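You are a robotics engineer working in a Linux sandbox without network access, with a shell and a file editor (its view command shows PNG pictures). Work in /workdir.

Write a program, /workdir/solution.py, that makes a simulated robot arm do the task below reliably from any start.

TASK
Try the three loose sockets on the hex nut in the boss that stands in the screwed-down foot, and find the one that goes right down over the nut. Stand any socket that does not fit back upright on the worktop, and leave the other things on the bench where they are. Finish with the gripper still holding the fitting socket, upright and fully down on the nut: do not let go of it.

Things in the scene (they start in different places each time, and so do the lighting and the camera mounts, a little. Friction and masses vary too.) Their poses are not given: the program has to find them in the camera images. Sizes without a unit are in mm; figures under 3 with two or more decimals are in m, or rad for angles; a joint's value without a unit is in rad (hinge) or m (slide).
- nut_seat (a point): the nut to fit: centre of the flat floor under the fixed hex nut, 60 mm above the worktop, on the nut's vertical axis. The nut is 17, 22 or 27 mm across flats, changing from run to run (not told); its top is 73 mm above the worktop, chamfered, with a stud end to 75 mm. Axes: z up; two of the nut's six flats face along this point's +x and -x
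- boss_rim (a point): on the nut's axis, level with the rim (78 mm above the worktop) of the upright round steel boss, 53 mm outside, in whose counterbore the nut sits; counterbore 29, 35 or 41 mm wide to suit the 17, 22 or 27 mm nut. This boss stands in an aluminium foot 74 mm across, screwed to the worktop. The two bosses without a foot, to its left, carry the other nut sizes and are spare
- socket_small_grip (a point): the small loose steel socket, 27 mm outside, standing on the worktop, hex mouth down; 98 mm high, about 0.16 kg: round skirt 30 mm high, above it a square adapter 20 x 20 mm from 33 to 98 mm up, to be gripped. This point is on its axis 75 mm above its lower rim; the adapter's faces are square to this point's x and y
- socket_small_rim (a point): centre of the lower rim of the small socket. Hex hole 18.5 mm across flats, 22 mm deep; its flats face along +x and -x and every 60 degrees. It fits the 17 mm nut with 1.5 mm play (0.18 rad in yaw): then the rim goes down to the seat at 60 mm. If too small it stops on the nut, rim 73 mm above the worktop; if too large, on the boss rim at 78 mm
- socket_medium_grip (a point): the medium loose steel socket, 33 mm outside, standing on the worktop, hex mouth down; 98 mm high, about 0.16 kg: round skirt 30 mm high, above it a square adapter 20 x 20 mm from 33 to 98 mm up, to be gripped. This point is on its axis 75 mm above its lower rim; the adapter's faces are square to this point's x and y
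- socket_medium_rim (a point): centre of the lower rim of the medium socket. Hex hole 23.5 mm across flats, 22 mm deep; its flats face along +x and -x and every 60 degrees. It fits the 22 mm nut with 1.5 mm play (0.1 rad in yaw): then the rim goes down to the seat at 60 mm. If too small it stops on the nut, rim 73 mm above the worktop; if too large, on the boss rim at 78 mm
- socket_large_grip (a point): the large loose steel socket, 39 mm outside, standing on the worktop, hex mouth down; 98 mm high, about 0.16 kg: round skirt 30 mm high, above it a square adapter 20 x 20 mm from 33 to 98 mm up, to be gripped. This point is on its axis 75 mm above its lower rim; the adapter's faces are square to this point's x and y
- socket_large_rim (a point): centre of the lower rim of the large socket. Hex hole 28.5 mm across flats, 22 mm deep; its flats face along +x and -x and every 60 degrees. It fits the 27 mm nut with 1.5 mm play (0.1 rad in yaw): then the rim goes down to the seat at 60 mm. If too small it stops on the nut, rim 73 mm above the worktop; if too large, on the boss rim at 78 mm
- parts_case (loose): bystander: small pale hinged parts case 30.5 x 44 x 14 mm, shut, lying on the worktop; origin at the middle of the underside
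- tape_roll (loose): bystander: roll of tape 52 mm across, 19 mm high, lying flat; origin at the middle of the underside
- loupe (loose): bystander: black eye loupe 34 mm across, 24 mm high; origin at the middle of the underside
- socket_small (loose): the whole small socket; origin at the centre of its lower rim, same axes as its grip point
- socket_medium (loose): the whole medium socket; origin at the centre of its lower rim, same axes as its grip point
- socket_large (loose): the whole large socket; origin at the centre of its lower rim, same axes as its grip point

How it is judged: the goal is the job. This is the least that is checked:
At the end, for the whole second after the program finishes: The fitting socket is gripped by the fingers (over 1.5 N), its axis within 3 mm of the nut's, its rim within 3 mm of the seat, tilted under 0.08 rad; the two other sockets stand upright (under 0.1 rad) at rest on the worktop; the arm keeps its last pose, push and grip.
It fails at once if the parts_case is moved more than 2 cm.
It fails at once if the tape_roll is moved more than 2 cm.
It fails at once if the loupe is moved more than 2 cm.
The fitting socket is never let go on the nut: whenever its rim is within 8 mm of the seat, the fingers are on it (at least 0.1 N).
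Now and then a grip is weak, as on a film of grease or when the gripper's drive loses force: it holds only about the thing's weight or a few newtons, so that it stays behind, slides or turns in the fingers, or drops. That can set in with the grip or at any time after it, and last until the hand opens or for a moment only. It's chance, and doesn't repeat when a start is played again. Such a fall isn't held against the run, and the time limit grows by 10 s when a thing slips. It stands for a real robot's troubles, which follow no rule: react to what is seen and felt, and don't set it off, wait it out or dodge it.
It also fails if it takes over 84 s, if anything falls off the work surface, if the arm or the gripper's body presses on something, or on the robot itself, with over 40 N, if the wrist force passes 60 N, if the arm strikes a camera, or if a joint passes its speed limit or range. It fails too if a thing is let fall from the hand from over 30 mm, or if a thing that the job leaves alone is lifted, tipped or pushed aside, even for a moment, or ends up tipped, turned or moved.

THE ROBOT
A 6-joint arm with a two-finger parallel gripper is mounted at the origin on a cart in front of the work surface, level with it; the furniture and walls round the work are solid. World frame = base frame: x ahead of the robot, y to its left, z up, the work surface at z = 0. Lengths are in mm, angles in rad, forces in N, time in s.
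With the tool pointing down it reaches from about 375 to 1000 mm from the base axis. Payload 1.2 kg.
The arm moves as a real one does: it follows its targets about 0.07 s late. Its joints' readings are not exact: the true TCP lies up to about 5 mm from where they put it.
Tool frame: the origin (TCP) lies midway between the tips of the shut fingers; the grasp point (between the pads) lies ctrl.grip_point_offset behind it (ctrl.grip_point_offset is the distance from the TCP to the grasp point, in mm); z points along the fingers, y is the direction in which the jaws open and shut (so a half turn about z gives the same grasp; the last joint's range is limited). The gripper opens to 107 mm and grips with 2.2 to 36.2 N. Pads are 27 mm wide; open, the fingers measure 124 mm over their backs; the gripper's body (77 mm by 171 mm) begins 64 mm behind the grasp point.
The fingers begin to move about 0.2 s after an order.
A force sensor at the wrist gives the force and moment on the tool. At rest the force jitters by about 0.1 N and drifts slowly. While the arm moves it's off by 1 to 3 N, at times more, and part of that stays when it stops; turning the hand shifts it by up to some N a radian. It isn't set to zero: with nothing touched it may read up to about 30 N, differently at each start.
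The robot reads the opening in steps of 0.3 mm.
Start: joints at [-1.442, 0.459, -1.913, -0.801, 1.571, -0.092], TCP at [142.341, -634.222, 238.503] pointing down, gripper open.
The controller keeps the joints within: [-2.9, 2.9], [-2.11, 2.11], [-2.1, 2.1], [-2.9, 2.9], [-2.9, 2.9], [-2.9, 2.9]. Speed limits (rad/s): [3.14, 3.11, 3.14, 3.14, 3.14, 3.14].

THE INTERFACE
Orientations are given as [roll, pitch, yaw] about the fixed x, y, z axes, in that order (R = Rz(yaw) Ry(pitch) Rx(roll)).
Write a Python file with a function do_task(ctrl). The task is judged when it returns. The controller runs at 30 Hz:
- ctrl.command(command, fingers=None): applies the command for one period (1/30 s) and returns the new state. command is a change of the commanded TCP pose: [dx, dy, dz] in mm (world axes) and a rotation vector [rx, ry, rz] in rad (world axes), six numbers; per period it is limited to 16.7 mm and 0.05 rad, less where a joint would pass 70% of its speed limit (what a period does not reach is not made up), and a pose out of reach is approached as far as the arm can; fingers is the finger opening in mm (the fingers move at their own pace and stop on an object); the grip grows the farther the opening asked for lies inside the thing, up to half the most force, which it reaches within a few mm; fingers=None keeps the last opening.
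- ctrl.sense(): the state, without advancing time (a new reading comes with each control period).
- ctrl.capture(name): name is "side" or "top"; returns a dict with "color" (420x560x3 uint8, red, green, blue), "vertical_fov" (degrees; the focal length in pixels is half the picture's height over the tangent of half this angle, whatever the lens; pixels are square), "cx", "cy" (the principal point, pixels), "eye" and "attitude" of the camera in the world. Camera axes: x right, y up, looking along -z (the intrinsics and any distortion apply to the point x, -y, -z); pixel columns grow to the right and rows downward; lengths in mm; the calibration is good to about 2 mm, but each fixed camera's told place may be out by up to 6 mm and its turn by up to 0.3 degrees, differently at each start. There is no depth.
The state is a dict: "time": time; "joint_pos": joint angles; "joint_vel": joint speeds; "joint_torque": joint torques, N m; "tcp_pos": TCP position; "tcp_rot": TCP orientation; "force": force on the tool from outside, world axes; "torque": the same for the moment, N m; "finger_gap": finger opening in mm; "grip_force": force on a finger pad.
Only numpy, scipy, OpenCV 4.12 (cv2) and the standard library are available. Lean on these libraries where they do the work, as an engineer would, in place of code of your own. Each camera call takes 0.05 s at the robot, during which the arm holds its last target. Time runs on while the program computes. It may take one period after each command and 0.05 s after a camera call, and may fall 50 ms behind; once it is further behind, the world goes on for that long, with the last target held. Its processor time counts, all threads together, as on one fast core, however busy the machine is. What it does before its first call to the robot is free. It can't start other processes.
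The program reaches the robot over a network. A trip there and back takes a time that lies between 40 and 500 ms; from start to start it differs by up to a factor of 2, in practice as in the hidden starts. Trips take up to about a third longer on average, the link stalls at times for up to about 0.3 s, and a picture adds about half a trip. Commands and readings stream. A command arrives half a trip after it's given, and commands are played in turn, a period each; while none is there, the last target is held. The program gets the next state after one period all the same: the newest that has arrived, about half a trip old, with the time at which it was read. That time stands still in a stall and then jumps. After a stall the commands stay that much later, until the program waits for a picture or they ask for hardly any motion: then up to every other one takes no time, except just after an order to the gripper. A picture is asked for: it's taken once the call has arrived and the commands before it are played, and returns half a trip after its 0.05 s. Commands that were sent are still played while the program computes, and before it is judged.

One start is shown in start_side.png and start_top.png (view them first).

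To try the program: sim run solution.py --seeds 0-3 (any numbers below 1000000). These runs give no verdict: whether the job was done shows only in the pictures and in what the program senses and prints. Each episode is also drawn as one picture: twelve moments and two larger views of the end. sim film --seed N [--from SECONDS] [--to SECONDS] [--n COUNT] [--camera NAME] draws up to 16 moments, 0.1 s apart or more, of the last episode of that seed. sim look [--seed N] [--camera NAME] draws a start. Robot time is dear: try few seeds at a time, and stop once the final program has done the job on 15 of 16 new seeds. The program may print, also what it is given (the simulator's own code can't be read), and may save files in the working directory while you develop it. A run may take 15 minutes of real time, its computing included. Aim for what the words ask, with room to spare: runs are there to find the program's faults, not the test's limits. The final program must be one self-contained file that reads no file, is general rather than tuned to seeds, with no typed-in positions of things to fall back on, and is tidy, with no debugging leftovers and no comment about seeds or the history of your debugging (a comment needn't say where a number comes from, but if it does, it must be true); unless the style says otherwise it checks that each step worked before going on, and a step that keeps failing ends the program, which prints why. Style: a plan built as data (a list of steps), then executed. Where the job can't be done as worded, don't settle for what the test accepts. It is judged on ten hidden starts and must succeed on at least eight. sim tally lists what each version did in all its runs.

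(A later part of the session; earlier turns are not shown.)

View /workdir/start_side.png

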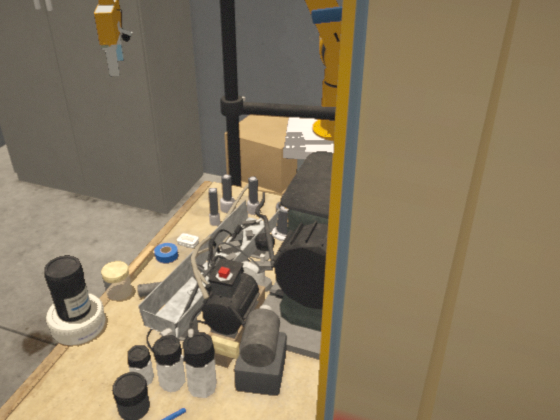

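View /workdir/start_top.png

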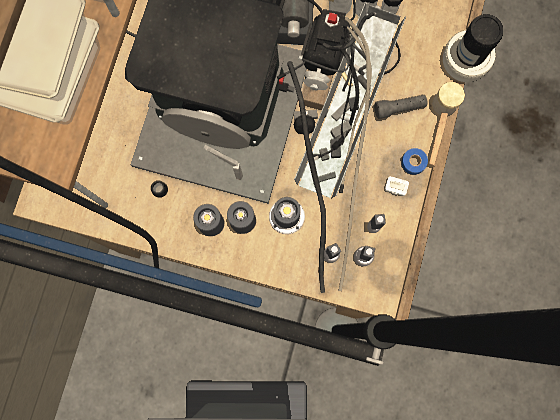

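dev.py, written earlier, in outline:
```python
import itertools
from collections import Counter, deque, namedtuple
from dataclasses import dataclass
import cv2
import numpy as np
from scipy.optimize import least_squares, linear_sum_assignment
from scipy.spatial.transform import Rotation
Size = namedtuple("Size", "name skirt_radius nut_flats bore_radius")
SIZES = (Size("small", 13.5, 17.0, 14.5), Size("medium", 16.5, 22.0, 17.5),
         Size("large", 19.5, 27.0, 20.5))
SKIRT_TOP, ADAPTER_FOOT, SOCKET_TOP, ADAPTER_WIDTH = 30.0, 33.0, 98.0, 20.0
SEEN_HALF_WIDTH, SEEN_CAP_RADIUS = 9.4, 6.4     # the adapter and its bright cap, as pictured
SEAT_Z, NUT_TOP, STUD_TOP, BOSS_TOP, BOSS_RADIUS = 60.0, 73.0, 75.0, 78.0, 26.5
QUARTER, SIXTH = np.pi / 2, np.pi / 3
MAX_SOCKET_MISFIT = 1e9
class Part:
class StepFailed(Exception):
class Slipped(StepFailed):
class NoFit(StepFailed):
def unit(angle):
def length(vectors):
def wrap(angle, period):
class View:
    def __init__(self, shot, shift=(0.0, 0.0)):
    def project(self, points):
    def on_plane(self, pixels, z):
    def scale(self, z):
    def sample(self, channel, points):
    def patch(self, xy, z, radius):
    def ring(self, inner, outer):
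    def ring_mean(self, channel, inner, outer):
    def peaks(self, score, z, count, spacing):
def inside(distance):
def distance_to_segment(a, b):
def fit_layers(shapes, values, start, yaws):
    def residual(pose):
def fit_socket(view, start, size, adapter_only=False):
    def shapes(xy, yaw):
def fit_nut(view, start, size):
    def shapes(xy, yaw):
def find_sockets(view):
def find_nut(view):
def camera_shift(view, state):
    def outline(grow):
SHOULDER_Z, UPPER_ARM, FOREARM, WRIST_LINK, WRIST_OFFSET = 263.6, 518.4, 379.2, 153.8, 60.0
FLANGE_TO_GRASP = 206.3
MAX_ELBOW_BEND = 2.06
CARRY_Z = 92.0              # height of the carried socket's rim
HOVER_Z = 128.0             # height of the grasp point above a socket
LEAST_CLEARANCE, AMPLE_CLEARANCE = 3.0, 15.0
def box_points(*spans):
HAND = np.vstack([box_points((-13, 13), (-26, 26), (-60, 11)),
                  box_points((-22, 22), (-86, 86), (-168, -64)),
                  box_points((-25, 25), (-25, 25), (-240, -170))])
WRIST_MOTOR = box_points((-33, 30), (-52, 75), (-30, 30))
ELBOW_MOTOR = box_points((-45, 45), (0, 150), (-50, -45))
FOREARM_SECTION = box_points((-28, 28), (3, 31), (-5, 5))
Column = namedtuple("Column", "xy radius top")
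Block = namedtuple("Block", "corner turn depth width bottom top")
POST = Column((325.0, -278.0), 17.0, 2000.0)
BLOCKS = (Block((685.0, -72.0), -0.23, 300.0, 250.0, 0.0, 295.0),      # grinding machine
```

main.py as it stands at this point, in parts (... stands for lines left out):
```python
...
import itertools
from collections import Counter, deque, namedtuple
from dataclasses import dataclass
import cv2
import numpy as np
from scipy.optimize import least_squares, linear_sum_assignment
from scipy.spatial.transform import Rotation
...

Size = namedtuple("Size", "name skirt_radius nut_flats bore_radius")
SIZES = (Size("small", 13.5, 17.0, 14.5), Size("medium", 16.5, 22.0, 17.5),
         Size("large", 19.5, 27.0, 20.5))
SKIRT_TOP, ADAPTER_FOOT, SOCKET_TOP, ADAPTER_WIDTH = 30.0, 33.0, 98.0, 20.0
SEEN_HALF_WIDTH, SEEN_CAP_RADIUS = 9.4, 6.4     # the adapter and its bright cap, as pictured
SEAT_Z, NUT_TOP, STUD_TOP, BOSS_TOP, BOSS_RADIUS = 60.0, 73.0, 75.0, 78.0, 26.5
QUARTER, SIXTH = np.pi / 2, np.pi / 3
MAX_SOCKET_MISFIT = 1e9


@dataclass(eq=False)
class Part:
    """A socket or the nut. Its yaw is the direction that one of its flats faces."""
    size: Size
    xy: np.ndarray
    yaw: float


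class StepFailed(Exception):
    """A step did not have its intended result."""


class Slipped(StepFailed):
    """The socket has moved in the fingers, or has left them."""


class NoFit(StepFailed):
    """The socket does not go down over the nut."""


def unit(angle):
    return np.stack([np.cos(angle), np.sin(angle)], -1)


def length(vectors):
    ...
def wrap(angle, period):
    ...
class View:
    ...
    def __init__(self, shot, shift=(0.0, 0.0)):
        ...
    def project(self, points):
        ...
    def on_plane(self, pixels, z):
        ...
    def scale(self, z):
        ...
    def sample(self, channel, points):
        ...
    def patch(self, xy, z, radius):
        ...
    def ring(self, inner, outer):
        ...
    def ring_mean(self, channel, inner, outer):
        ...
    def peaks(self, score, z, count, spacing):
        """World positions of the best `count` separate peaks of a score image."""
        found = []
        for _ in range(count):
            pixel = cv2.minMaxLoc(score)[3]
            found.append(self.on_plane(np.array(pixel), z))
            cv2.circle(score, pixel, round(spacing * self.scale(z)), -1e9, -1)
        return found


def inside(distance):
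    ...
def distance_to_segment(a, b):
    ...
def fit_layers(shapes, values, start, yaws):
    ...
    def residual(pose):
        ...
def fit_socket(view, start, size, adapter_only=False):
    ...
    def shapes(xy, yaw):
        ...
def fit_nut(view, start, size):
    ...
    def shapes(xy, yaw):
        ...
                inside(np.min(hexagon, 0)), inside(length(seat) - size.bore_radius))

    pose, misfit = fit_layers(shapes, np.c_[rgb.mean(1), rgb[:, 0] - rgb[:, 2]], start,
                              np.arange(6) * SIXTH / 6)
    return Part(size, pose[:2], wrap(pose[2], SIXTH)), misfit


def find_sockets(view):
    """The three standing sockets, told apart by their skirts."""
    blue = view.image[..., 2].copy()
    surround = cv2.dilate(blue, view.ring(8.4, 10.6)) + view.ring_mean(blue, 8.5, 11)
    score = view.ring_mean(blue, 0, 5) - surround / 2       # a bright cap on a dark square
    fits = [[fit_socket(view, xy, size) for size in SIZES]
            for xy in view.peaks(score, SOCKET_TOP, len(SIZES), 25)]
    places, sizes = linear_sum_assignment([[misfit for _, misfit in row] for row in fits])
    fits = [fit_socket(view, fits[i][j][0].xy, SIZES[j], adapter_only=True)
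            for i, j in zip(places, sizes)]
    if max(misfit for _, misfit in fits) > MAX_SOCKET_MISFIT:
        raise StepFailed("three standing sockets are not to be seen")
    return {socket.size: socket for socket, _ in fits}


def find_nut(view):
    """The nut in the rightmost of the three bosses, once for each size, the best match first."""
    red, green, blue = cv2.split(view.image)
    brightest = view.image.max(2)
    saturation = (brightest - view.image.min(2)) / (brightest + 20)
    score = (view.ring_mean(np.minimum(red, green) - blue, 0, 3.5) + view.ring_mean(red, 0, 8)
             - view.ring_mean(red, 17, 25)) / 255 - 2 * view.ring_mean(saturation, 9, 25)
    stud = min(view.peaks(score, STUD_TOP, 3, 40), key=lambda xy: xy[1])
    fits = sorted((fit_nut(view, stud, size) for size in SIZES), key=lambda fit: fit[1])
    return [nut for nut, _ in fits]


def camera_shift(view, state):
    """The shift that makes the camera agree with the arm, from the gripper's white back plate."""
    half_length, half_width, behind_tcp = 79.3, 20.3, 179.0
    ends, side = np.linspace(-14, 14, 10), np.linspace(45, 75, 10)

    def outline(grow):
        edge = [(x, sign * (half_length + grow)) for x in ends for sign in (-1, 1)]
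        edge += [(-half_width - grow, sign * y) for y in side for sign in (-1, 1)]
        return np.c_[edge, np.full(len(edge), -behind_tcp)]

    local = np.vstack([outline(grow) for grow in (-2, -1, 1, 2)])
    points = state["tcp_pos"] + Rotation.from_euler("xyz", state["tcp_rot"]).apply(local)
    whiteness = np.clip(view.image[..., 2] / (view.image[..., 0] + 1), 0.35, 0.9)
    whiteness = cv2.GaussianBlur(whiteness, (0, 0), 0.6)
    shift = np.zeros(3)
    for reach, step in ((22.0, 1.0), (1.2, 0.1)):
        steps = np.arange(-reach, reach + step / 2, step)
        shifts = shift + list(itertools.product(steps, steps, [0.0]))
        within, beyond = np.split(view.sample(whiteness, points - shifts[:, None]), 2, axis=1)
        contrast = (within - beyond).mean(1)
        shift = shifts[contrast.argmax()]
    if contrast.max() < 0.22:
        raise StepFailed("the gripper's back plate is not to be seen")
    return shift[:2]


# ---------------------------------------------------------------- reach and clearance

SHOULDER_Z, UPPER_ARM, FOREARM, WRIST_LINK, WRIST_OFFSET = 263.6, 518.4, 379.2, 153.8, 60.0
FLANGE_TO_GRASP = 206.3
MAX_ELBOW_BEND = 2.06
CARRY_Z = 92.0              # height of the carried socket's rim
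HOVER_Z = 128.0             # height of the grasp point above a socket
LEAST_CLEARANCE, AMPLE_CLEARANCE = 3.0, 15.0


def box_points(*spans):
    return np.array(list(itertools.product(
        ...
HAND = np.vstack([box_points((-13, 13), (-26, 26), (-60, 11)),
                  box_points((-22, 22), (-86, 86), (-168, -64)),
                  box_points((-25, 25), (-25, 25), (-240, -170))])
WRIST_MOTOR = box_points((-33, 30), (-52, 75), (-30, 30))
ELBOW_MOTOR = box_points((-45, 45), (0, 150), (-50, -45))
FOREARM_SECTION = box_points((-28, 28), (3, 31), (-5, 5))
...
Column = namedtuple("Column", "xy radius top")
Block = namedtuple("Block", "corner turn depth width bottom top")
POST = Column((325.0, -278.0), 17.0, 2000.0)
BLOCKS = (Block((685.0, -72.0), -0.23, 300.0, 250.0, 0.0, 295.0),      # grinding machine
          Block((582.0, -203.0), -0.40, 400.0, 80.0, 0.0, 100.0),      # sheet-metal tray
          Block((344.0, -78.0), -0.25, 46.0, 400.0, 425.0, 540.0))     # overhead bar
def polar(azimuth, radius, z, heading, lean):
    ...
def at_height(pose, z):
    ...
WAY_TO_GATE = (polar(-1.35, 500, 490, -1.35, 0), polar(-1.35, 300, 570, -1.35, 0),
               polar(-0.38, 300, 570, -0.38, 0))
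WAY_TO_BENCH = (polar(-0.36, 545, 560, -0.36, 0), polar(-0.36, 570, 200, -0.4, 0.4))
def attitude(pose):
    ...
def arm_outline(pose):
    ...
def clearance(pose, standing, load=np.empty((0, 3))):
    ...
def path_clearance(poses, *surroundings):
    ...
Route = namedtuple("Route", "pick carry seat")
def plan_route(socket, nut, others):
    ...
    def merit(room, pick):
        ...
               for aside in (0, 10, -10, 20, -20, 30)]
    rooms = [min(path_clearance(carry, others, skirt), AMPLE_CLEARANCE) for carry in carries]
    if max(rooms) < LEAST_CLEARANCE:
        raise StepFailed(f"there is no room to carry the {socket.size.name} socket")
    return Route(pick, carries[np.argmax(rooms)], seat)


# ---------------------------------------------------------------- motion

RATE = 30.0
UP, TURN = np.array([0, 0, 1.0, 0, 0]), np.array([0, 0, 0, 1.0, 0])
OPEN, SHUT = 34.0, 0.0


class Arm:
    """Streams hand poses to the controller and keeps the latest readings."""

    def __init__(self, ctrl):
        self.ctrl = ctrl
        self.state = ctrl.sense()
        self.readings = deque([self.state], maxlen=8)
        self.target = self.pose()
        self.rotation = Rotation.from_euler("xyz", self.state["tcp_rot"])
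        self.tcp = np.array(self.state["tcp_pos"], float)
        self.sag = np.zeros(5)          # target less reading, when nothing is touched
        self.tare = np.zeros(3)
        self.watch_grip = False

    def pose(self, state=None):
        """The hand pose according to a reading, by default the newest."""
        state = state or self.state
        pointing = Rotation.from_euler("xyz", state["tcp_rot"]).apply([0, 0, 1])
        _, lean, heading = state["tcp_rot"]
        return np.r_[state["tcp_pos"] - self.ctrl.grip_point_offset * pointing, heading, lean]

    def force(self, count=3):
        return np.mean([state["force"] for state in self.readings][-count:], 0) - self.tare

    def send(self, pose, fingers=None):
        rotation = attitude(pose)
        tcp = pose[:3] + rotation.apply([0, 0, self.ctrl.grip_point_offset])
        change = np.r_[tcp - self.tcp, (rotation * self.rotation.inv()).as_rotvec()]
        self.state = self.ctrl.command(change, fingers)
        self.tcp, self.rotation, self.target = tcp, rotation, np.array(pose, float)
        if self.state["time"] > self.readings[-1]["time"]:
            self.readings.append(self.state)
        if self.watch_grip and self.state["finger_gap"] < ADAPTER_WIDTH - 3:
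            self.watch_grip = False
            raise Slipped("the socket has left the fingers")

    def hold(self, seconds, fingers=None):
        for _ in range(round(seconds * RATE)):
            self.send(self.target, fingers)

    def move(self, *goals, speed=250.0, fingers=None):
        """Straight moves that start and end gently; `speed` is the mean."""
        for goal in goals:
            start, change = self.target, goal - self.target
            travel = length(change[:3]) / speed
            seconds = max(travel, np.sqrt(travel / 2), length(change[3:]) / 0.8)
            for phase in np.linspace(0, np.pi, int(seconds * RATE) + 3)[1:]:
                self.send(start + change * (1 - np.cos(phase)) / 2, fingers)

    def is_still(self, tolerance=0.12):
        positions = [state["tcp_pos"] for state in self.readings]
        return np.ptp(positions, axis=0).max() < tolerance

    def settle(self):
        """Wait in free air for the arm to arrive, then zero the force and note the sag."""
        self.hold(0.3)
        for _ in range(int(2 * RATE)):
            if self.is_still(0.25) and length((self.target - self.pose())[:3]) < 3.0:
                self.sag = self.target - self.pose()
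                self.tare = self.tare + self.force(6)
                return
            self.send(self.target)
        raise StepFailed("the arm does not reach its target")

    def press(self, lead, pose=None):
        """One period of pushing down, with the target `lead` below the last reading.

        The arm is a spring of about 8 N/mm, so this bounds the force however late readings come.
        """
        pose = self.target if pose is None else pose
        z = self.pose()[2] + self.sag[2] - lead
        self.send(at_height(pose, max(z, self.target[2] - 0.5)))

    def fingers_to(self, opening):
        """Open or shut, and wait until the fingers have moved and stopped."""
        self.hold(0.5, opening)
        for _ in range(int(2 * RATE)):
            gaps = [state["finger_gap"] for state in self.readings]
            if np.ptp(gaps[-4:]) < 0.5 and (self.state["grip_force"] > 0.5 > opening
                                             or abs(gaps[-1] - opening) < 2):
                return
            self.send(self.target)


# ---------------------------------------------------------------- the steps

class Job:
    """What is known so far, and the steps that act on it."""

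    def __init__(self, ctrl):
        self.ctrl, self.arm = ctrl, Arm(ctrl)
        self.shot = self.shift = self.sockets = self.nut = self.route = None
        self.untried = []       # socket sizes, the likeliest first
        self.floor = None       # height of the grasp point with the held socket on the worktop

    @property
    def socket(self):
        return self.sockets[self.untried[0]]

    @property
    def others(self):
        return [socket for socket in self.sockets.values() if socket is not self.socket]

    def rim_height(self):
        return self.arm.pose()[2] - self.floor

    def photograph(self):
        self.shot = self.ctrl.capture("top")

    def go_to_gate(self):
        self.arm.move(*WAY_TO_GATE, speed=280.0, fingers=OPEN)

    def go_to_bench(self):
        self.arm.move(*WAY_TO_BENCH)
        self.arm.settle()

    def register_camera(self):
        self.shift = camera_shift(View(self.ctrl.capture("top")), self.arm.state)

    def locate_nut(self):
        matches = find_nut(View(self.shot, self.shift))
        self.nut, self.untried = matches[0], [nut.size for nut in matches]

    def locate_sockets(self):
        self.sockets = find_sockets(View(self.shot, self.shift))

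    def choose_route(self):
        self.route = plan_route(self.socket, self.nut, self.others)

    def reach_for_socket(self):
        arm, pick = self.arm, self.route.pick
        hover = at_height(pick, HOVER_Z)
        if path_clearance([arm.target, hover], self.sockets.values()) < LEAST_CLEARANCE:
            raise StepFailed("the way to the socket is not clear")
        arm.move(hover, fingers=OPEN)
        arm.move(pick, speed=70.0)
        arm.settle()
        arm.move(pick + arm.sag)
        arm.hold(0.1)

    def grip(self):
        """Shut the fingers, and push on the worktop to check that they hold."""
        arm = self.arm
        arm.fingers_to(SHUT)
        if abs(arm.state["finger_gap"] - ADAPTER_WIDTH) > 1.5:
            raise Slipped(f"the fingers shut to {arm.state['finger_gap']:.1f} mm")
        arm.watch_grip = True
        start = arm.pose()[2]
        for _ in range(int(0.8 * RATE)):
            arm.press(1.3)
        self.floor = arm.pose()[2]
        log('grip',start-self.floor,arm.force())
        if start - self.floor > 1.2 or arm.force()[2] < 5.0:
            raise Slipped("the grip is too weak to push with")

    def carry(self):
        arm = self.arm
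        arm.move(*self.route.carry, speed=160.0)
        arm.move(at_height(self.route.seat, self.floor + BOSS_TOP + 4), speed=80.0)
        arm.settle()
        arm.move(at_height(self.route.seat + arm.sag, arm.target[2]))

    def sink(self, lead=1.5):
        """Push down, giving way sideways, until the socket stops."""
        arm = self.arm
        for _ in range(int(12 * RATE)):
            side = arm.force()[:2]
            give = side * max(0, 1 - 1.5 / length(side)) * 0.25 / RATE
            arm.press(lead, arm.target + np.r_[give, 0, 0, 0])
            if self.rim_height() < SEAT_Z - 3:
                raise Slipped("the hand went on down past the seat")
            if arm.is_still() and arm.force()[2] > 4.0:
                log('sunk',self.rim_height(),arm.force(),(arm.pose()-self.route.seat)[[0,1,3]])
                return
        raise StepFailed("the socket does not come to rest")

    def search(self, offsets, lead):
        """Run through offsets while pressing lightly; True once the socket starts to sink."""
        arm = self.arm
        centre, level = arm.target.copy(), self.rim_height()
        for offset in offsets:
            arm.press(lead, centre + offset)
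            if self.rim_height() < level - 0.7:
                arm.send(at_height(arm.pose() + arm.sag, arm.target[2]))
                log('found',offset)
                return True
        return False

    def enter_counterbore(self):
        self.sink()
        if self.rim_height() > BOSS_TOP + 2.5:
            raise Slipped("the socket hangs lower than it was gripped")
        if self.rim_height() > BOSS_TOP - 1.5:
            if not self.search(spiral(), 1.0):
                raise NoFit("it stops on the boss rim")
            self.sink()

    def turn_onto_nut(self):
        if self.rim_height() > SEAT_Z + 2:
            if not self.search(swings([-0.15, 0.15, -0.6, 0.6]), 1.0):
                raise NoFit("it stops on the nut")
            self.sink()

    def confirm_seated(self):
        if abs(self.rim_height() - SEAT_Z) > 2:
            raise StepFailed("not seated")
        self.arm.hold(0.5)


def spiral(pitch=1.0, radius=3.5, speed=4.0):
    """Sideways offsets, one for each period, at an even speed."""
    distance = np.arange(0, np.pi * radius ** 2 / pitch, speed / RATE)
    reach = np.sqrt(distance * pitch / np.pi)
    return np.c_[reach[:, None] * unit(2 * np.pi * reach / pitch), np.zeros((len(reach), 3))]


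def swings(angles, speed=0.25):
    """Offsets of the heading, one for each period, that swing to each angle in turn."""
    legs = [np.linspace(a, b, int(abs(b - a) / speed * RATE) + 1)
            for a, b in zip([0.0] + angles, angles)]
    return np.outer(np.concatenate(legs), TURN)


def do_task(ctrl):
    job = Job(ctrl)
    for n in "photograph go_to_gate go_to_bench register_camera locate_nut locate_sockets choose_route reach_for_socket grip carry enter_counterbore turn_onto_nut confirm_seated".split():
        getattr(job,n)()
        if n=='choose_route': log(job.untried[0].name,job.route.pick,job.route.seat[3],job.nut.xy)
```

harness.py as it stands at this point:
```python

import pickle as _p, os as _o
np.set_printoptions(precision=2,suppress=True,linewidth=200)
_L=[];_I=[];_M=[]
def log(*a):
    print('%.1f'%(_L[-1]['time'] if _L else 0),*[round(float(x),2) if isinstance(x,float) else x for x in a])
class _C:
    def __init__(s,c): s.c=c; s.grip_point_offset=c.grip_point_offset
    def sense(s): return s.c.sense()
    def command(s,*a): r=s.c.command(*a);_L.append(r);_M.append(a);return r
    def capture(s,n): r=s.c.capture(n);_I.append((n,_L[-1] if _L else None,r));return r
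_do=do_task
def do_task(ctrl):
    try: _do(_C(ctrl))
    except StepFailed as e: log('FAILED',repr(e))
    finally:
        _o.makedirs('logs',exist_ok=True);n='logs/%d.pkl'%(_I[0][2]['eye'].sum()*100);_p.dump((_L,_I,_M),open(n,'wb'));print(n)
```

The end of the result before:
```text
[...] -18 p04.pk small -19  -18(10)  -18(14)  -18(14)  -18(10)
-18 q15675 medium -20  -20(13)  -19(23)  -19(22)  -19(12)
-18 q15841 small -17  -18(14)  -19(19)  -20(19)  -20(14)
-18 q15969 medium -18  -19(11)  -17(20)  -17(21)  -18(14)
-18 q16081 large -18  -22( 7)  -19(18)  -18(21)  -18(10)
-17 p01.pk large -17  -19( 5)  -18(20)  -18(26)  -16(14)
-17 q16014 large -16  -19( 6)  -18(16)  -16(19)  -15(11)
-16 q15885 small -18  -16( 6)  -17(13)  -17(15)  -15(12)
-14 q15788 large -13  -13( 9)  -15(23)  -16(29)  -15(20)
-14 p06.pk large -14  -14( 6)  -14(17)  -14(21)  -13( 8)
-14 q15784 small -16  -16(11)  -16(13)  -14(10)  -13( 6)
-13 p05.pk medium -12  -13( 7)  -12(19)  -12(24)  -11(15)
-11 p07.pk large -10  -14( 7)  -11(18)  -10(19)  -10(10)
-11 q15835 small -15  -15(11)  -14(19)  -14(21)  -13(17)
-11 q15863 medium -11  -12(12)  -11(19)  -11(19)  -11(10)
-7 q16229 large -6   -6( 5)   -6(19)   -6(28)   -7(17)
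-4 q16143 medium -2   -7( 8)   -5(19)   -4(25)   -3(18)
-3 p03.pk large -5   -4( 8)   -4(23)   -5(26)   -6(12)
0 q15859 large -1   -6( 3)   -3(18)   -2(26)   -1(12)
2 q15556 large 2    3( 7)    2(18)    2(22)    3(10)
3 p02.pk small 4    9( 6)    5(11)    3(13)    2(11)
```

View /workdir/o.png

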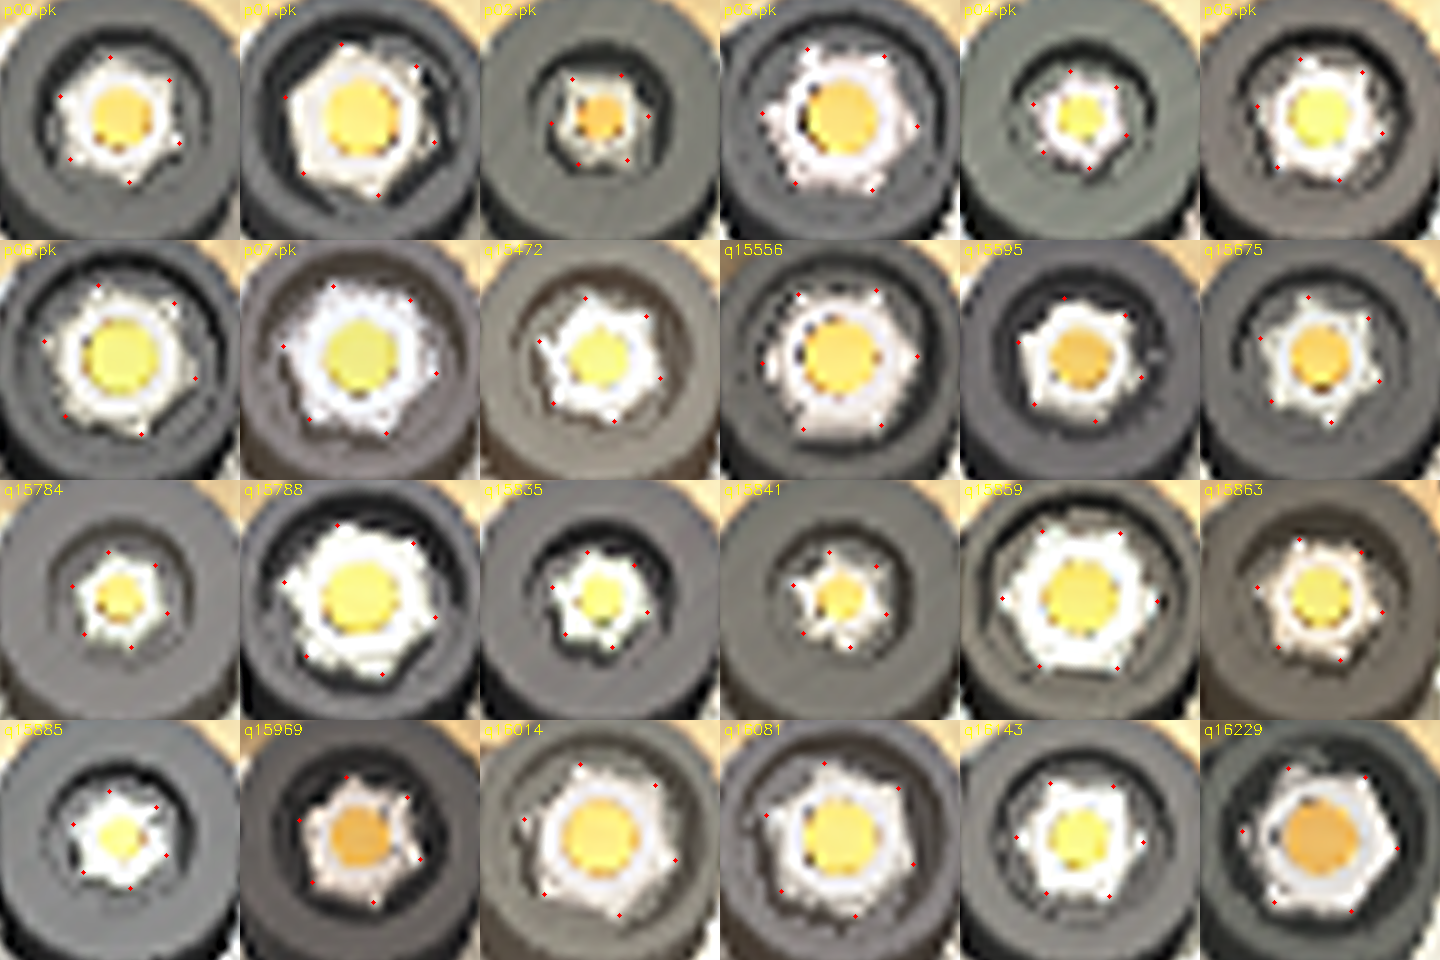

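```bash
cd /workdir; cat > td.py <<'E'
from dev import *
import glob,pickle
def pk(v,score,n,sp):
    o=[]
    for _ in range(n):
        _,m,_,p=cv2.minMaxLoc(score);o.append(m);cv2.circle(score,p,round(sp*v.scale(80)),-1e9,-1)
    return o
A=[];MS=[];MN=[]
for fn in sorted(glob.glob('data/*.pkl')):
    v=View(pickle.load(open(fn,'rb'))['top'][0]);red,green,blue=cv2.split(v.image);mx=v.image.max(2);sat=(mx-v.image.min(2))/(mx+20)
    s0=v.ring_mean(blue,0,5)-(cv2.dilate(blue,v.ring(8.4,10.6))+v.ring_mean(blue,8.5,11))/2
    core=cv2.erode(blue,v.ring(0,4.2))
    s1=core-(cv2.dilate(blue,v.ring(8.4,10.6))+v.ring_mean(blue,8.5,11))/2
    s2=s1-100*v.ring_mean(sat,0,8)
    y=np.minimum(red,green)-blue
    b0=(v.ring_mean(y,0,3.5)+v.ring_mean(red,0,8)-v.ring_mean(red,17,25))/255-2*v.ring_mean(sat,9,25)
    b1=(v.ring_mean(y,0,3.5)+v.ring_mean(red,0,8)-cv2.dilate(red,v.ring(21,24)))/255-2*v.ring_mean(sat,9,25)
    b2=(2*v.ring_mean(y,0,3.5)+v.ring_mean(red,0,8)-cv2.dilate(red,v.ring(21,24)))/255-2*v.ring_mean(sat,9,25)
    A.append([pk(v,s.copy(),4,sp)[2:] for s,sp in((s0,25),(s1,25),(s2,25),(b0,40),(b1,40),(b2,40))])
    MS.append([min(fit_socket(v,xy,z,True)[1] for z in SIZES) for xy in v.peaks(s2,98,5,25)]);MN.append([min(fit_nut(v,xy,z)[1] for z in SIZES) for xy in v.peaks(b2,75,5,40)])
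A=np.array(A);print('3rd min',A[...,0].min(0),'\n4th max',A[...,1].max(0),'\nmargin',(A[...,0]-A[...,1]).min(0))
for M in (np.array(MS),np.array(MN)): print(M[:,:3].max(),np.sort(M[:,3:].ravel())[:5])
E
OMP_NUM_THREADS=1 python3 td.py
```

```text
3rd min [91.2  82.86 72.68  0.58  0.52  0.93] 
4th max [91.49 81.72 72.    0.61  0.39  0.47] 
margin [13.36 27.88 27.13  0.08  0.19  0.53]
285.5269963909916 [120.82 142.49 286.92 308.89 344.14]
218.20219232475932 [190.06 196.48 203.69 207.23 211.23]
```

```bash
cd /workdir; python3 - <<'E'
s=open('main.py').read()
s=s.replace("MAX_SOCKET_MISFIT = 1e9\n","")
s=s.replace('''class Slipped(StepFailed):
    """The socket has moved in the fingers, or has left them."""
''','''class Slipped(StepFailed):
    """The grip is weak or askew, or the socket has left the fingers."""


class Shifted(StepFailed):
    """The grip is firm, but the socket does not stop at any height where it should."""
''')
a=s.index("def find_sockets");b=s.index("def camera_shift")
s=s[:a]+'''def find_sockets(view):
    """The three standing sockets by size, told apart by their skirts."""
    blue = view.image[..., 2].copy()
    surround = cv2.dilate(blue, view.ring(8.4, 10.6)) + view.ring_mean(blue, 8.5, 11)
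    score = cv2.erode(blue, view.ring(0, 4.2)) - surround / 2       # a bright cap on a dark square
    caps, _ = view.peaks(score, SOCKET_TOP, len(SIZES), 25)
    if length(caps - caps.mean(0)).max() > 110:
        raise StepFailed("no group of three standing sockets is to be seen")
    fits = [[fit_socket(view, xy, size) for size in SIZES] for xy in caps]
    places, sizes = linear_sum_assignment([[misfit for _, misfit in row] for row in fits])
    return {SIZES[j]: fit_socket(view, fits[i][j][0].xy, SIZES[j], adapter_only=True)[0]
            for i, j in zip(places, sizes)}


def find_nut(view):
    """The nut in the rightmost of the three bosses, once for each size, the best match first."""
    red, green, blue = cv2.split(view.image)
    brightest = view.image.max(2)
    saturation = (brightest - view.image.min(2)) / (brightest + 20)
    yellow_stud = view.ring_mean(np.minimum(red, green) - blue, 0, 3.5) / 255
    dark_rim = (view.ring_mean(red, 0, 8) - cv2.dilate(red, view.ring(21, 24))) / 255
    score = 2 * yellow_stud + dark_rim - 2 * view.ring_mean(saturation, 9, 25)
    studs, scores = view.peaks(score, STUD_TOP, 3, 40)
    if min(scores) < 0.55:
        raise StepFailed("the three bosses are not to be seen")
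    stud = studs[studs[:, 1].argmin()]
    fits = sorted((fit_nut(view, stud, size) for size in SIZES), key=lambda fit: fit[1])
    return [nut for nut, _ in fits]


'''+s[b:]
s=s.replace('''        """World positions of the best `count` separate peaks of a score image."""
        found = []
        for _ in range(count):
            pixel = cv2.minMaxLoc(score)[3]
            found.append(self.on_plane(np.array(pixel), z))
            cv2.circle(score, pixel, round(spacing * self.scale(z)), -1e9, -1)
        return found
''','''        """World positions and scores of the best `count` separate peaks of a score image."""
        pixels, scores = [], []
        for _ in range(count):
            _, best, _, pixel = cv2.minMaxLoc(score)
            pixels.append(pixel)
            scores.append(best)
            cv2.circle(score, pixel, round(spacing * self.scale(z)), -1e9, -1)
        return self.on_plane(np.array(pixels), z), scores
''')
s=s.replace("QUARTER, SIXTH = np.pi / 2, np.pi / 3\n","QUARTER, SIXTH = np.pi / 2, np.pi / 3\nTURN = np.array([0, 0, 0, 1.0, 0])              # a hand pose's heading\n")
s=s.replace("CARRY_Z = 92.0 ","CARRY_Z = 96.0 ")
s=s[:s.index("# ---------------------------------------------------------------- motion")]
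s+='''# ---------------------------------------------------------------- motion

RATE = 30.0
OPEN, SHUT = 34.0, 0.0
FIRM_GRIP, LEAST_GRIP = 9.0, 2.0


class Arm:
    """Streams hand poses to the controller and keeps the latest readings."""

    def __init__(self, ctrl):
        self.ctrl = ctrl
        self.state = ctrl.sense()
        self.readings = deque([self.state], maxlen=12)
        self.target = self.pose()
        self.rotation = Rotation.from_euler("xyz", self.state["tcp_rot"])
        self.tcp = np.array(self.state["tcp_pos"], float)
        self.sag = np.zeros(5)          # target less reading, when nothing is touched
        self.tare = np.zeros(3)
        self.holding = False
        self.least_grip = 0.0           # below this grip force a held socket counts as slipping

    def pose(self):
        """The hand pose according to the newest reading."""
        pointing = Rotation.from_euler("xyz", self.state["tcp_rot"]).apply([0, 0, 1])
        _, lean, heading = self.state["tcp_rot"]
        return np.r_[self.state["tcp_pos"] - self.ctrl.grip_point_offset * pointing, heading, lean]

    def recent(self, key, count):
        return np.array([state[key] for state in self.readings][-count:])

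    def force(self, count=3):
        return self.recent("force", count).mean(0) - self.tare

    def is_still(self, tolerance, count):
        return np.ptp(self.recent("tcp_pos", count), axis=0).max() < tolerance

    def send(self, pose, fingers=None):
        """Command a pose for one period, and keep watch on a held socket."""
        rotation = attitude(pose)
        tcp = pose[:3] + rotation.apply([0, 0, self.ctrl.grip_point_offset])
        change = np.r_[tcp - self.tcp, (rotation * self.rotation.inv()).as_rotvec()]
        self.state = self.ctrl.command(change, fingers)
        self.tcp, self.rotation, self.target = tcp, rotation, np.array(pose, float)
        if self.state["time"] > self.readings[-1]["time"]:
            self.readings.append(self.state)
        if self.holding and self.state["finger_gap"] < ADAPTER_WIDTH - 3:
            self.holding = False
            raise Slipped("the socket has left the fingers")
        if self.holding and self.recent("grip_force", 3).max() < self.least_grip:
            raise Slipped("the grip has lost its force")

    def hold(self, seconds, fingers=None):
        for _ in range(round(seconds * RATE)):
            self.send(self.target, fingers)

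    def move(self, *goals, speed=250.0, fingers=None):
        """Straight moves that start and end gently; `speed` is the mean."""
        for goal in goals:
            start, change = self.target, goal - self.target
            travel = length(change[:3]) / speed
            seconds = max(travel, np.sqrt(travel / 2), length(change[3:]) / 0.8)
            for phase in np.linspace(0, np.pi, int(seconds * RATE) + 3)[1:]:
                self.send(start + change * (1 - np.cos(phase)) / 2, fingers)

    def arrive(self, goal, speed):
        """Move through free air, wait for the arm, zero the force and make up for the sag."""
        self.move(goal, speed=speed)
        self.hold(0.3)
        for _ in range(int(2 * RATE)):
            if self.is_still(0.25, 8) and length((goal - self.pose())[:3]) < 3.0:
                self.sag = goal - self.pose()
                self.tare = self.tare + self.force(6)
                self.move(goal + self.sag)
                return
            self.send(goal)
        raise StepFailed("the arm does not reach its target")

    def press(self, lead, pose):
        """One period of pushing down at `pose`, with the target `lead` below the last reading.

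        The arm is a spring of about 8 N/mm, so this bounds the force however late readings come.
        """
        z = self.pose()[2] + self.sag[2] - lead
        self.send(at_height(pose, max(z, self.target[2] - 0.5)))

    def fingers_to(self, opening):
        """Open or shut, and wait until the fingers have moved and stopped."""
        before = self.state["finger_gap"]
        self.hold(0.5, opening)
        for _ in range(int(2 * RATE)):
            gaps = self.recent("finger_gap", 4)
            if np.ptp(gaps) < 0.5 and abs(gaps[-1] - before) > 2:
                return
            self.send(self.target)


def spiral(pitch=1.2, radius=3.0, speed=4.0):
    """Sideways offsets, one for each period, at an even speed."""
    distance = np.arange(0, np.pi * radius ** 2 / pitch, speed / RATE)
    reach = np.sqrt(distance * pitch / np.pi)
    return np.c_[reach[:, None] * unit(2 * np.pi * reach / pitch), np.zeros((len(reach), 3))]


def swings(*angles, speed=0.3):
    """Offsets of the heading, one for each period, that swing to each angle in turn."""
    legs = [np.linspace(a, b, int(abs(b - a) / speed * RATE) + 1)
            for a, b in zip((0.0,) + angles, angles)]
    return np.outer(np.concatenate(legs), TURN)


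# ---------------------------------------------------------------- the steps

class Job:
    """What is known so far, and the steps that act on it."""

    def __init__(self, ctrl):
        self.ctrl, self.arm = ctrl, Arm(ctrl)
        self.shot = self.shift = self.sockets = self.nut = self.route = None
        self.untried = []       # socket sizes, the likeliest first
        self.trail = []         # the poses of the carry that have been passed
        self.floor = None       # height of the grasp point with the held socket on the worktop
        self.seated = False

    @property
    def socket(self):
        return self.sockets[self.untried[0]]

    @property
    def others(self):
        return [socket for socket in self.sockets.values() if socket is not self.socket]

    def rim_height(self):
        return self.arm.pose()[2] - self.floor

    # Looking

    def photograph(self):
        self.shot = self.ctrl.capture("top")

    def go_to_gate(self):
        self.arm.move(*WAY_TO_GATE, speed=280.0, fingers=OPEN)

    def go_to_bench(self):
        self.arm.move(WAY_TO_BENCH[0])
        self.arm.arrive(WAY_TO_BENCH[1], speed=250.0)

    def clear_the_view(self):
        self.arm.move(*WAY_TO_BENCH[::-1], WAY_TO_GATE[-1], fingers=OPEN)
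        self.arm.hold(0.2)

    def register_camera(self):
        shot = self.ctrl.capture("top")
        self.arm.hold(0.1)
        self.shift = camera_shift(View(shot), self.arm.state)

    def locate_nut(self):
        matches = find_nut(View(self.shot, self.shift))
        self.nut, self.untried = matches[0], [nut.size for nut in matches]

    def locate_sockets(self):
        self.sockets = find_sockets(View(self.shot, self.shift))

    # Fetching

    def choose_route(self):
        if not self.untried:
            raise StepFailed("none of the sockets went down over the nut")
        print(f"Trying the {self.socket.size.name} socket.")
        self.route = plan_route(self.socket, self.nut, self.others)
        self.trail, self.seated = [], False

    def reach_for_socket(self):
        arm, pick = self.arm, self.route.pick
        hover = at_height(pick, HOVER_Z)
        if path_clearance([arm.target, hover], self.sockets.values()) < LEAST_CLEARANCE:
            raise StepFailed("the way to the socket is not clear")
        arm.move(hover, fingers=OPEN)
        arm.arrive(pick, speed=70.0)

    def grip(self):
        """Shut the fingers, and push on the worktop to check that they hold."""
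        arm = self.arm
        arm.fingers_to(SHUT)
        if abs(arm.state["finger_gap"] - ADAPTER_WIDTH) > 1.0:
            raise Slipped(f"the fingers shut to {arm.state['finger_gap']:.1f} mm")
        arm.holding, arm.least_grip = True, FIRM_GRIP
        self.floor = arm.pose()[2]
        for _ in range(int(3 * RATE)):
            arm.press(1.6, arm.target)
            if self.rim_height() < -2.0:
                break
            if arm.force(5)[2] > 7.0:
                self.floor = arm.pose()[2]
                return
        raise Slipped("the fingers slide along the socket")

    def carry(self):
        for pose in self.route.carry:
            self.arm.move(pose, speed=170.0)
            self.trail.append(pose)
        self.hover_over_boss(BOSS_TOP + 8)

    def hover_over_boss(self, rim_height, aside=(0.0, 0.0)):
        pose = at_height(self.route.seat, self.floor + rim_height)
        self.arm.arrive(pose + np.r_[aside, 0, 0, 0], speed=80.0)

    # Fitting

    def sink(self):
        """Push down, giving way sideways, until the socket stops."""
        arm = self.arm
        pushing_from = self.rim_height()        # where the push was last seen to be slack
        for _ in range(int(15 * RATE)):
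            force, height = arm.force(), self.rim_height()
            if force[2] < 2.2:
                pushing_from = height
            if height < BOSS_TOP - 2:           # letting go is no longer a way out
                arm.least_grip = 0.0
            if height < min(pushing_from - 4, SEAT_Z + 30) or height < SEAT_Z - 3:
                return self.finish_with_weak_grip(pushing_from)
            if arm.is_still(0.15, 12) and arm.force(12)[2] > 4.0:
                self.seated = abs(height - SEAT_Z) < 1.5
                return
            give = force[:2] * max(0, 1 - 1.5 / length(force[:2])) * 0.4 / RATE
            arm.press(1.6, arm.target + np.r_[give, 0, 0, 0])
        raise Slipped("the socket does not come to rest")

    def finish_with_weak_grip(self, stopped_at):
        """The socket has stopped but the fingers slide on: find out if it is down on the nut."""
        print(f"The fingers slide; the socket stopped at {stopped_at:.1f} mm.")
        arm = self.arm
        centre = at_height(arm.target, arm.pose()[2] + arm.sag[2])
        self.seated = abs(stopped_at - SEAT_Z) < 2.0
        if not self.seated:
            for offset in swings(-0.3):         # a socket on the nut cannot follow this turn
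                arm.send(centre + offset)
                self.seated = arm.state["finger_gap"] > ADAPTER_WIDTH + 0.8
                if self.seated:
                    break
            arm.move(centre)
        if not self.seated:
            raise Slipped("the grip is too weak to push with")

    def search(self, offsets):
        """Run through offsets while pressing lightly, and follow the socket down if it drops."""
        arm = self.arm
        centre, level = arm.target, self.rim_height()
        for offset in offsets:
            arm.press(1.0, centre + offset)
            if self.rim_height() < level - 1.0:
                arm.move(at_height(arm.pose() + arm.sag, arm.target[2]))
                self.sink()
                return True
            if length(arm.force()[:2]) > 12.0 or arm.state["finger_gap"] > ADAPTER_WIDTH + 1.2:
                arm.move(at_height(centre, arm.target[2]))
                raise Shifted("the socket is caught deeper than it seemed")
        arm.move(at_height(centre, arm.target[2] + 1.0))
        return False

    def slide_into_counterbore(self):
        while not self.seated and abs(self.rim_height() - BOSS_TOP) < 1.8:
            if not self.search(spiral()):
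                raise NoFit("it stops on the boss rim")

    def turn_onto_nut(self):
        """Wiggle, then try a whole sixth of a turn: the adapter does not show the flats."""
        while not self.seated and NUT_TOP - 4 < self.rim_height() < STUD_TOP + 1:
            here = self.arm.target
            ends = max(((a, a + SIXTH - 0.15) for a in (-0.45, -0.75, -0.15)), key=lambda ends: min(
                AMPLE_CLEARANCE, path_clearance([here + TURN * a for a in ends], self.others)))
            if path_clearance([here + TURN * a for a in ends], self.others) < LEAST_CLEARANCE:
                ends = ()
            if not self.search(swings(-0.13, 0.13, *ends[::-1])):
                raise NoFit("it stops on the nut")

    def confirm_seated(self):
        arm = self.arm
        if not self.seated:
            raise Shifted(f"the socket stops at {self.rim_height():.1f} mm")
        arm.move(at_height(arm.target, arm.pose()[2] + arm.sag[2] - 0.8))
        arm.least_grip = LEAST_GRIP
        arm.hold(0.5)
        print(f"The {self.socket.size.name} socket fits, and is held down on the nut.")

    def gauge_on_boss_rim(self):
        """Lift the socket out and land it off centre on the rim, to measure its height anew."""
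        arm = self.arm
        clear = self.rim_height() + BOSS_TOP - SEAT_Z + 3
        arm.move(at_height(arm.target, self.floor + clear), speed=30.0)
        self.hover_over_boss(clear, aside=5.0 * unit(np.arctan2(*self.nut.xy[::-1])))
        if not self.touch_down(BOSS_TOP - 12):
            raise Slipped("the socket does not land firmly on the boss rim")
        self.floor = arm.pose()[2] - BOSS_TOP
        arm.move(at_height(arm.target, self.floor + BOSS_TOP + 3))
        self.hover_over_boss(BOSS_TOP + 3)

    def touch_down(self, lowest):
        """Lower until the socket meets something (True), but not below rim height `lowest`."""
        arm = self.arm
        for _ in range(int(10 * RATE)):
            if arm.force()[2] > 7.0:
                return True
            if self.rim_height() < lowest:
                break
            arm.press(2.4, arm.target)
        return False

    # Putting back

    def put_back(self):
        """Go back the way the socket came and, if it is still held, stand it in its old place."""
        arm, pick = self.arm, self.route.pick
        arm.least_grip = 0.0
        if len(self.trail) == len(self.route.carry):
            arm.move(at_height(arm.target, max(arm.target[2], self.trail[-1][2])), speed=60.0)
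        while self.trail:
            arm.move(self.trail[-1], speed=170.0)
            self.trail.pop()
        if arm.holding and arm.target[2] > self.floor + 1:
            arm.arrive(at_height(pick, min(arm.target[2], pick[2] + 24)), speed=120.0)
            self.touch_down(pick[2] - self.floor - 3)
            arm.move(at_height(arm.target, arm.pose()[2] + arm.sag[2]))
        arm.holding = False

    def let_go(self):
        arm = self.arm
        arm.fingers_to(OPEN)
        if arm.state["finger_gap"] < OPEN - 3:
            raise StepFailed("the fingers do not open")
        arm.move(at_height(arm.target, max(arm.target[2], HOVER_Z)), speed=100.0)

    def rule_out_socket(self):
        self.untried.pop(0)


# ---------------------------------------------------------------- the plan

SURVEY = [Job.photograph, Job.go_to_gate, Job.go_to_bench, Job.register_camera,
          Job.locate_nut, Job.locate_sockets]
FETCH = [Job.choose_route, Job.reach_for_socket, Job.grip, Job.carry]
FIT = [Job.sink, Job.slide_into_counterbore, Job.turn_onto_nut, Job.confirm_seated]
PUT_BACK = [Job.put_back, Job.let_go,
            Job.clear_the_view, Job.photograph, Job.locate_sockets, Job.go_to_bench]

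PLAN = SURVEY + FETCH + FIT

# For each kind of trouble: how often it may happen, and the plan that then takes over.
RECOVERY = {Shifted: (2, [Job.gauge_on_boss_rim] + FIT),
            Slipped: (4, PUT_BACK + FETCH + FIT),
            NoFit: (len(SIZES), PUT_BACK + [Job.rule_out_socket] + FETCH + FIT)}


def do_task(ctrl):
    job, steps, troubles = Job(ctrl), deque(PLAN), Counter()
    while steps:
        step = steps.popleft()
        try:
            step(job)
        except StepFailed as trouble:
            print(f"{step.__name__}: {trouble}.")
            troubles[type(trouble)] += 1
            allowed, recovery = RECOVERY.get(type(trouble), (0, []))
            if troubles[type(trouble)] > allowed:
                print("Giving up.")
                return
            steps = deque(recovery)
'''
s=s.replace("if height < min(pushing_from - 4, SEAT_Z + 30) or height < SEAT_Z - 3:","if height < max(pushing_from - 4, SEAT_Z - 3):")
open('solution.py','w').write(s)
E
cat > harness.py <<'E'

import pickle as _p, os as _o, builtins as _b
np.set_printoptions(precision=2,suppress=True,linewidth=200)
_L=[];_I=[];_M=[];_J=[]
def print(*a):
    _b.print('%.1f'%(_L[-1]['time'] if _L else 0),*[round(float(x),2) if isinstance(x,float) else x for x in a])
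def _hook(a): return a
class _C:
    def __init__(s,c): s.c=c; s.grip_point_offset=c.grip_point_offset
    def sense(s): return s.c.sense()
    def command(s,*a): a=_hook(a);r=s.c.command(*a);_L.append(r);_M.append(a);return r
    def capture(s,n): r=s.c.capture(n);_I.append((n,_L[-1] if _L else None,r));return r
def _wrap(n):
    f=getattr(Job,n)
    def g(j,*a):
        r=f(j,*a);print('  ',n,r,'rim',j.rim_height(),j.arm.force(),(j.arm.pose()-j.route.seat)[[0,1,3]],j.arm.state['finger_gap']);return r
    setattr(Job,n,g);return f,g
for _n in('search','touch_down'):_wrap(_n)
_f,_g=_wrap('sink');_g.__name__='sink'
for _P in [PLAN]+[r[1] for r in RECOVERY.values()]: _P[_P.index(_f)]=_g
_i=Job.__init__
def _init(j,c): _i(j,c);_J.append(j)
Job.__init__=_init
_do=do_task
def do_task(ctrl):
    try: _do(_C(ctrl))
    finally:
        j=_J[0];_o.makedirs('logs',exist_ok=True);n='logs/%d.pkl'%(_I[0][2]['eye'].sum()*100);_p.dump((_L,_I,_M),open(n,'wb'))
        g=[r['grip_force'] for r in _L];k=np.flatnonzero(np.array(g)>1)
        print(n,j.route and j.route.pick,j.route and j.route.seat[3],'min grip',min(g[k[0]+3:]) if len(k) else None)
E
cat solution.py harness.py > dev.py; sim run dev.py --seeds 14-21 | grep -v -E "drawn|printed"
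```

```text
seed 14: ran (20.57 s, 0.68 s of it while the program computed)
  peaks (forces smoothed over 0.04 s; joint_speed as a share of its limit): {'wrist_N': 19.67, 'joint_speed': 0.42}
    7.0 Trying the large socket.
    18.5    sink None rim 60.33 [-2.48 -0.23 13.97] [ 0.85 -0.21  0.  ] 19.98
    19.1 The large socket fits, and is held down on the nut.
    19.1 logs/155567.pkl [ 471.4  -207.51   72.     -0.6     0.55] -1.0 min grip 18.05
seed 15: ran (24.86 s, 1.21 s of it while the program computed)
  peaks (forces smoothed over 0.04 s; joint_speed as a share of its limit): {'wrist_N': 15.02, 'joint_speed': 0.42}
    7.4 Trying the medium socket.
    22.8    sink None rim 60.48 [-2.35  0.68 13.  ] [ 0.75 -0.16  0.  ] 19.98
    23.4 The medium socket fits, and is held down on the nut.
    23.4 logs/154728.pkl [ 471.25 -268.     84.      0.35    0.65] -1.35 min grip 18.02
seed 16: ran (25.71 s, 0.68 s of it while the program computed)
  peaks (forces smoothed over 0.04 s; joint_speed as a share of its limit): {'wrist_N': 18.15, 'joint_speed': 0.42}
    7.3 Trying the small socket.
    23.6    sink None rim 60.32 [-1.39  0.28  9.85] [1.01 0.36 0.  ] 19.98
    24.2 The small socket fits, and is held down on the nut.
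    24.2 logs/158357.pkl [ 475.3  -209.53   84.     -0.99    0.65] -0.79 min grip 17.97
seed 17: ran (36.66 s, 1.8 s of it while the program computed)
  peaks (forces smoothed over 0.04 s; joint_speed as a share of its limit): {'wrist_N': 15.82, 'joint_speed': 0.42}
    7.1 Trying the medium socket.
    12.2 grip: the grip has lost its force.
    21.4 Trying the medium socket.
    34.4    sink None rim 60.82 [-2.29  1.08 11.88] [ 0.35 -0.09  0.  ] 19.98
    35.0 The medium socket fits, and is held down on the nut.
    35.0 logs/158637.pkl [ 473.22 -280.11   72.      0.55    0.7 ] -0.2 min grip 0.0
seed 18: ran (21.68 s, 0.6 s of it while the program computed)
  peaks (forces smoothed over 0.04 s; joint_speed as a share of its limit): {'wrist_N': 17.93, 'joint_speed': 0.42}
    7.3 Trying the medium socket.
    19.6    sink None rim 60.28 [-1.35  0.32 11.37] [0.88 0.13 0.  ] 19.98
    20.2 The medium socket fits, and is held down on the nut.
    20.2 logs/156754.pkl [ 472.25 -212.33   84.     -1.05    0.65] -0.87 min grip 18.08
seed 19: ran (23.06 s, 0.63 s of it while the program computed)
  peaks (forces smoothed over 0.04 s; joint_speed as a share of its limit): {'wrist_N': 11.28, 'joint_speed': 0.42}
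    7.4 Trying the small socket.
    20.9    sink None rim 59.71 [-1.85 -1.24 12.51] [ 0.69 -0.03  0.  ] 19.98
    21.6 The small socket fits, and is held down on the nut.
    21.6 logs/158410.pkl [ 523.33 -294.09   78.     -0.53    0.85] -1.35 min grip 18.06
seed 20: ran (23.58 s, 0.23 s of it while the program computed)
  peaks (forces smoothed over 0.04 s; joint_speed as a share of its limit): {'wrist_N': 16.8, 'joint_speed': 0.42}
    7.2 Trying the large socket.
    21.5    sink None rim 60.28 [-1.62 -0.17  9.93] [2.02 0.82 0.  ] 19.98
    22.1 The large socket fits, and is held down on the nut.
    22.1 logs/162292.pkl [ 477.98 -213.32   84.     -1.06    0.65] -0.63 min grip 18.03
seed 21: ran (27.86 s, 1.11 s of it while the program computed)
  peaks (forces smoothed over 0.04 s; joint_speed as a share of its limit): {'wrist_N': 13.83, 'joint_speed': 0.42}
    7.4 Trying the large socket.
    18.3    sink None rim 76.89 [-3.05 -0.96 11.86] [ 0.89 -0.19  0.  ] 19.98
    25.7    sink None rim 59.91 [-2.92  0.44 13.19] [ 0.76 -2.12  0.  ] 19.98
    25.7    search True rim 59.91 [-2.92  0.44 13.19] [ 0.76 -2.12  0.  ] 19.98
    26.3 The large socket fits, and is held down on the nut.
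    26.3 logs/160819.pkl [ 531.95 -298.91   72.     -0.11    0.65] -1.37 min grip 17.98
8 run
```

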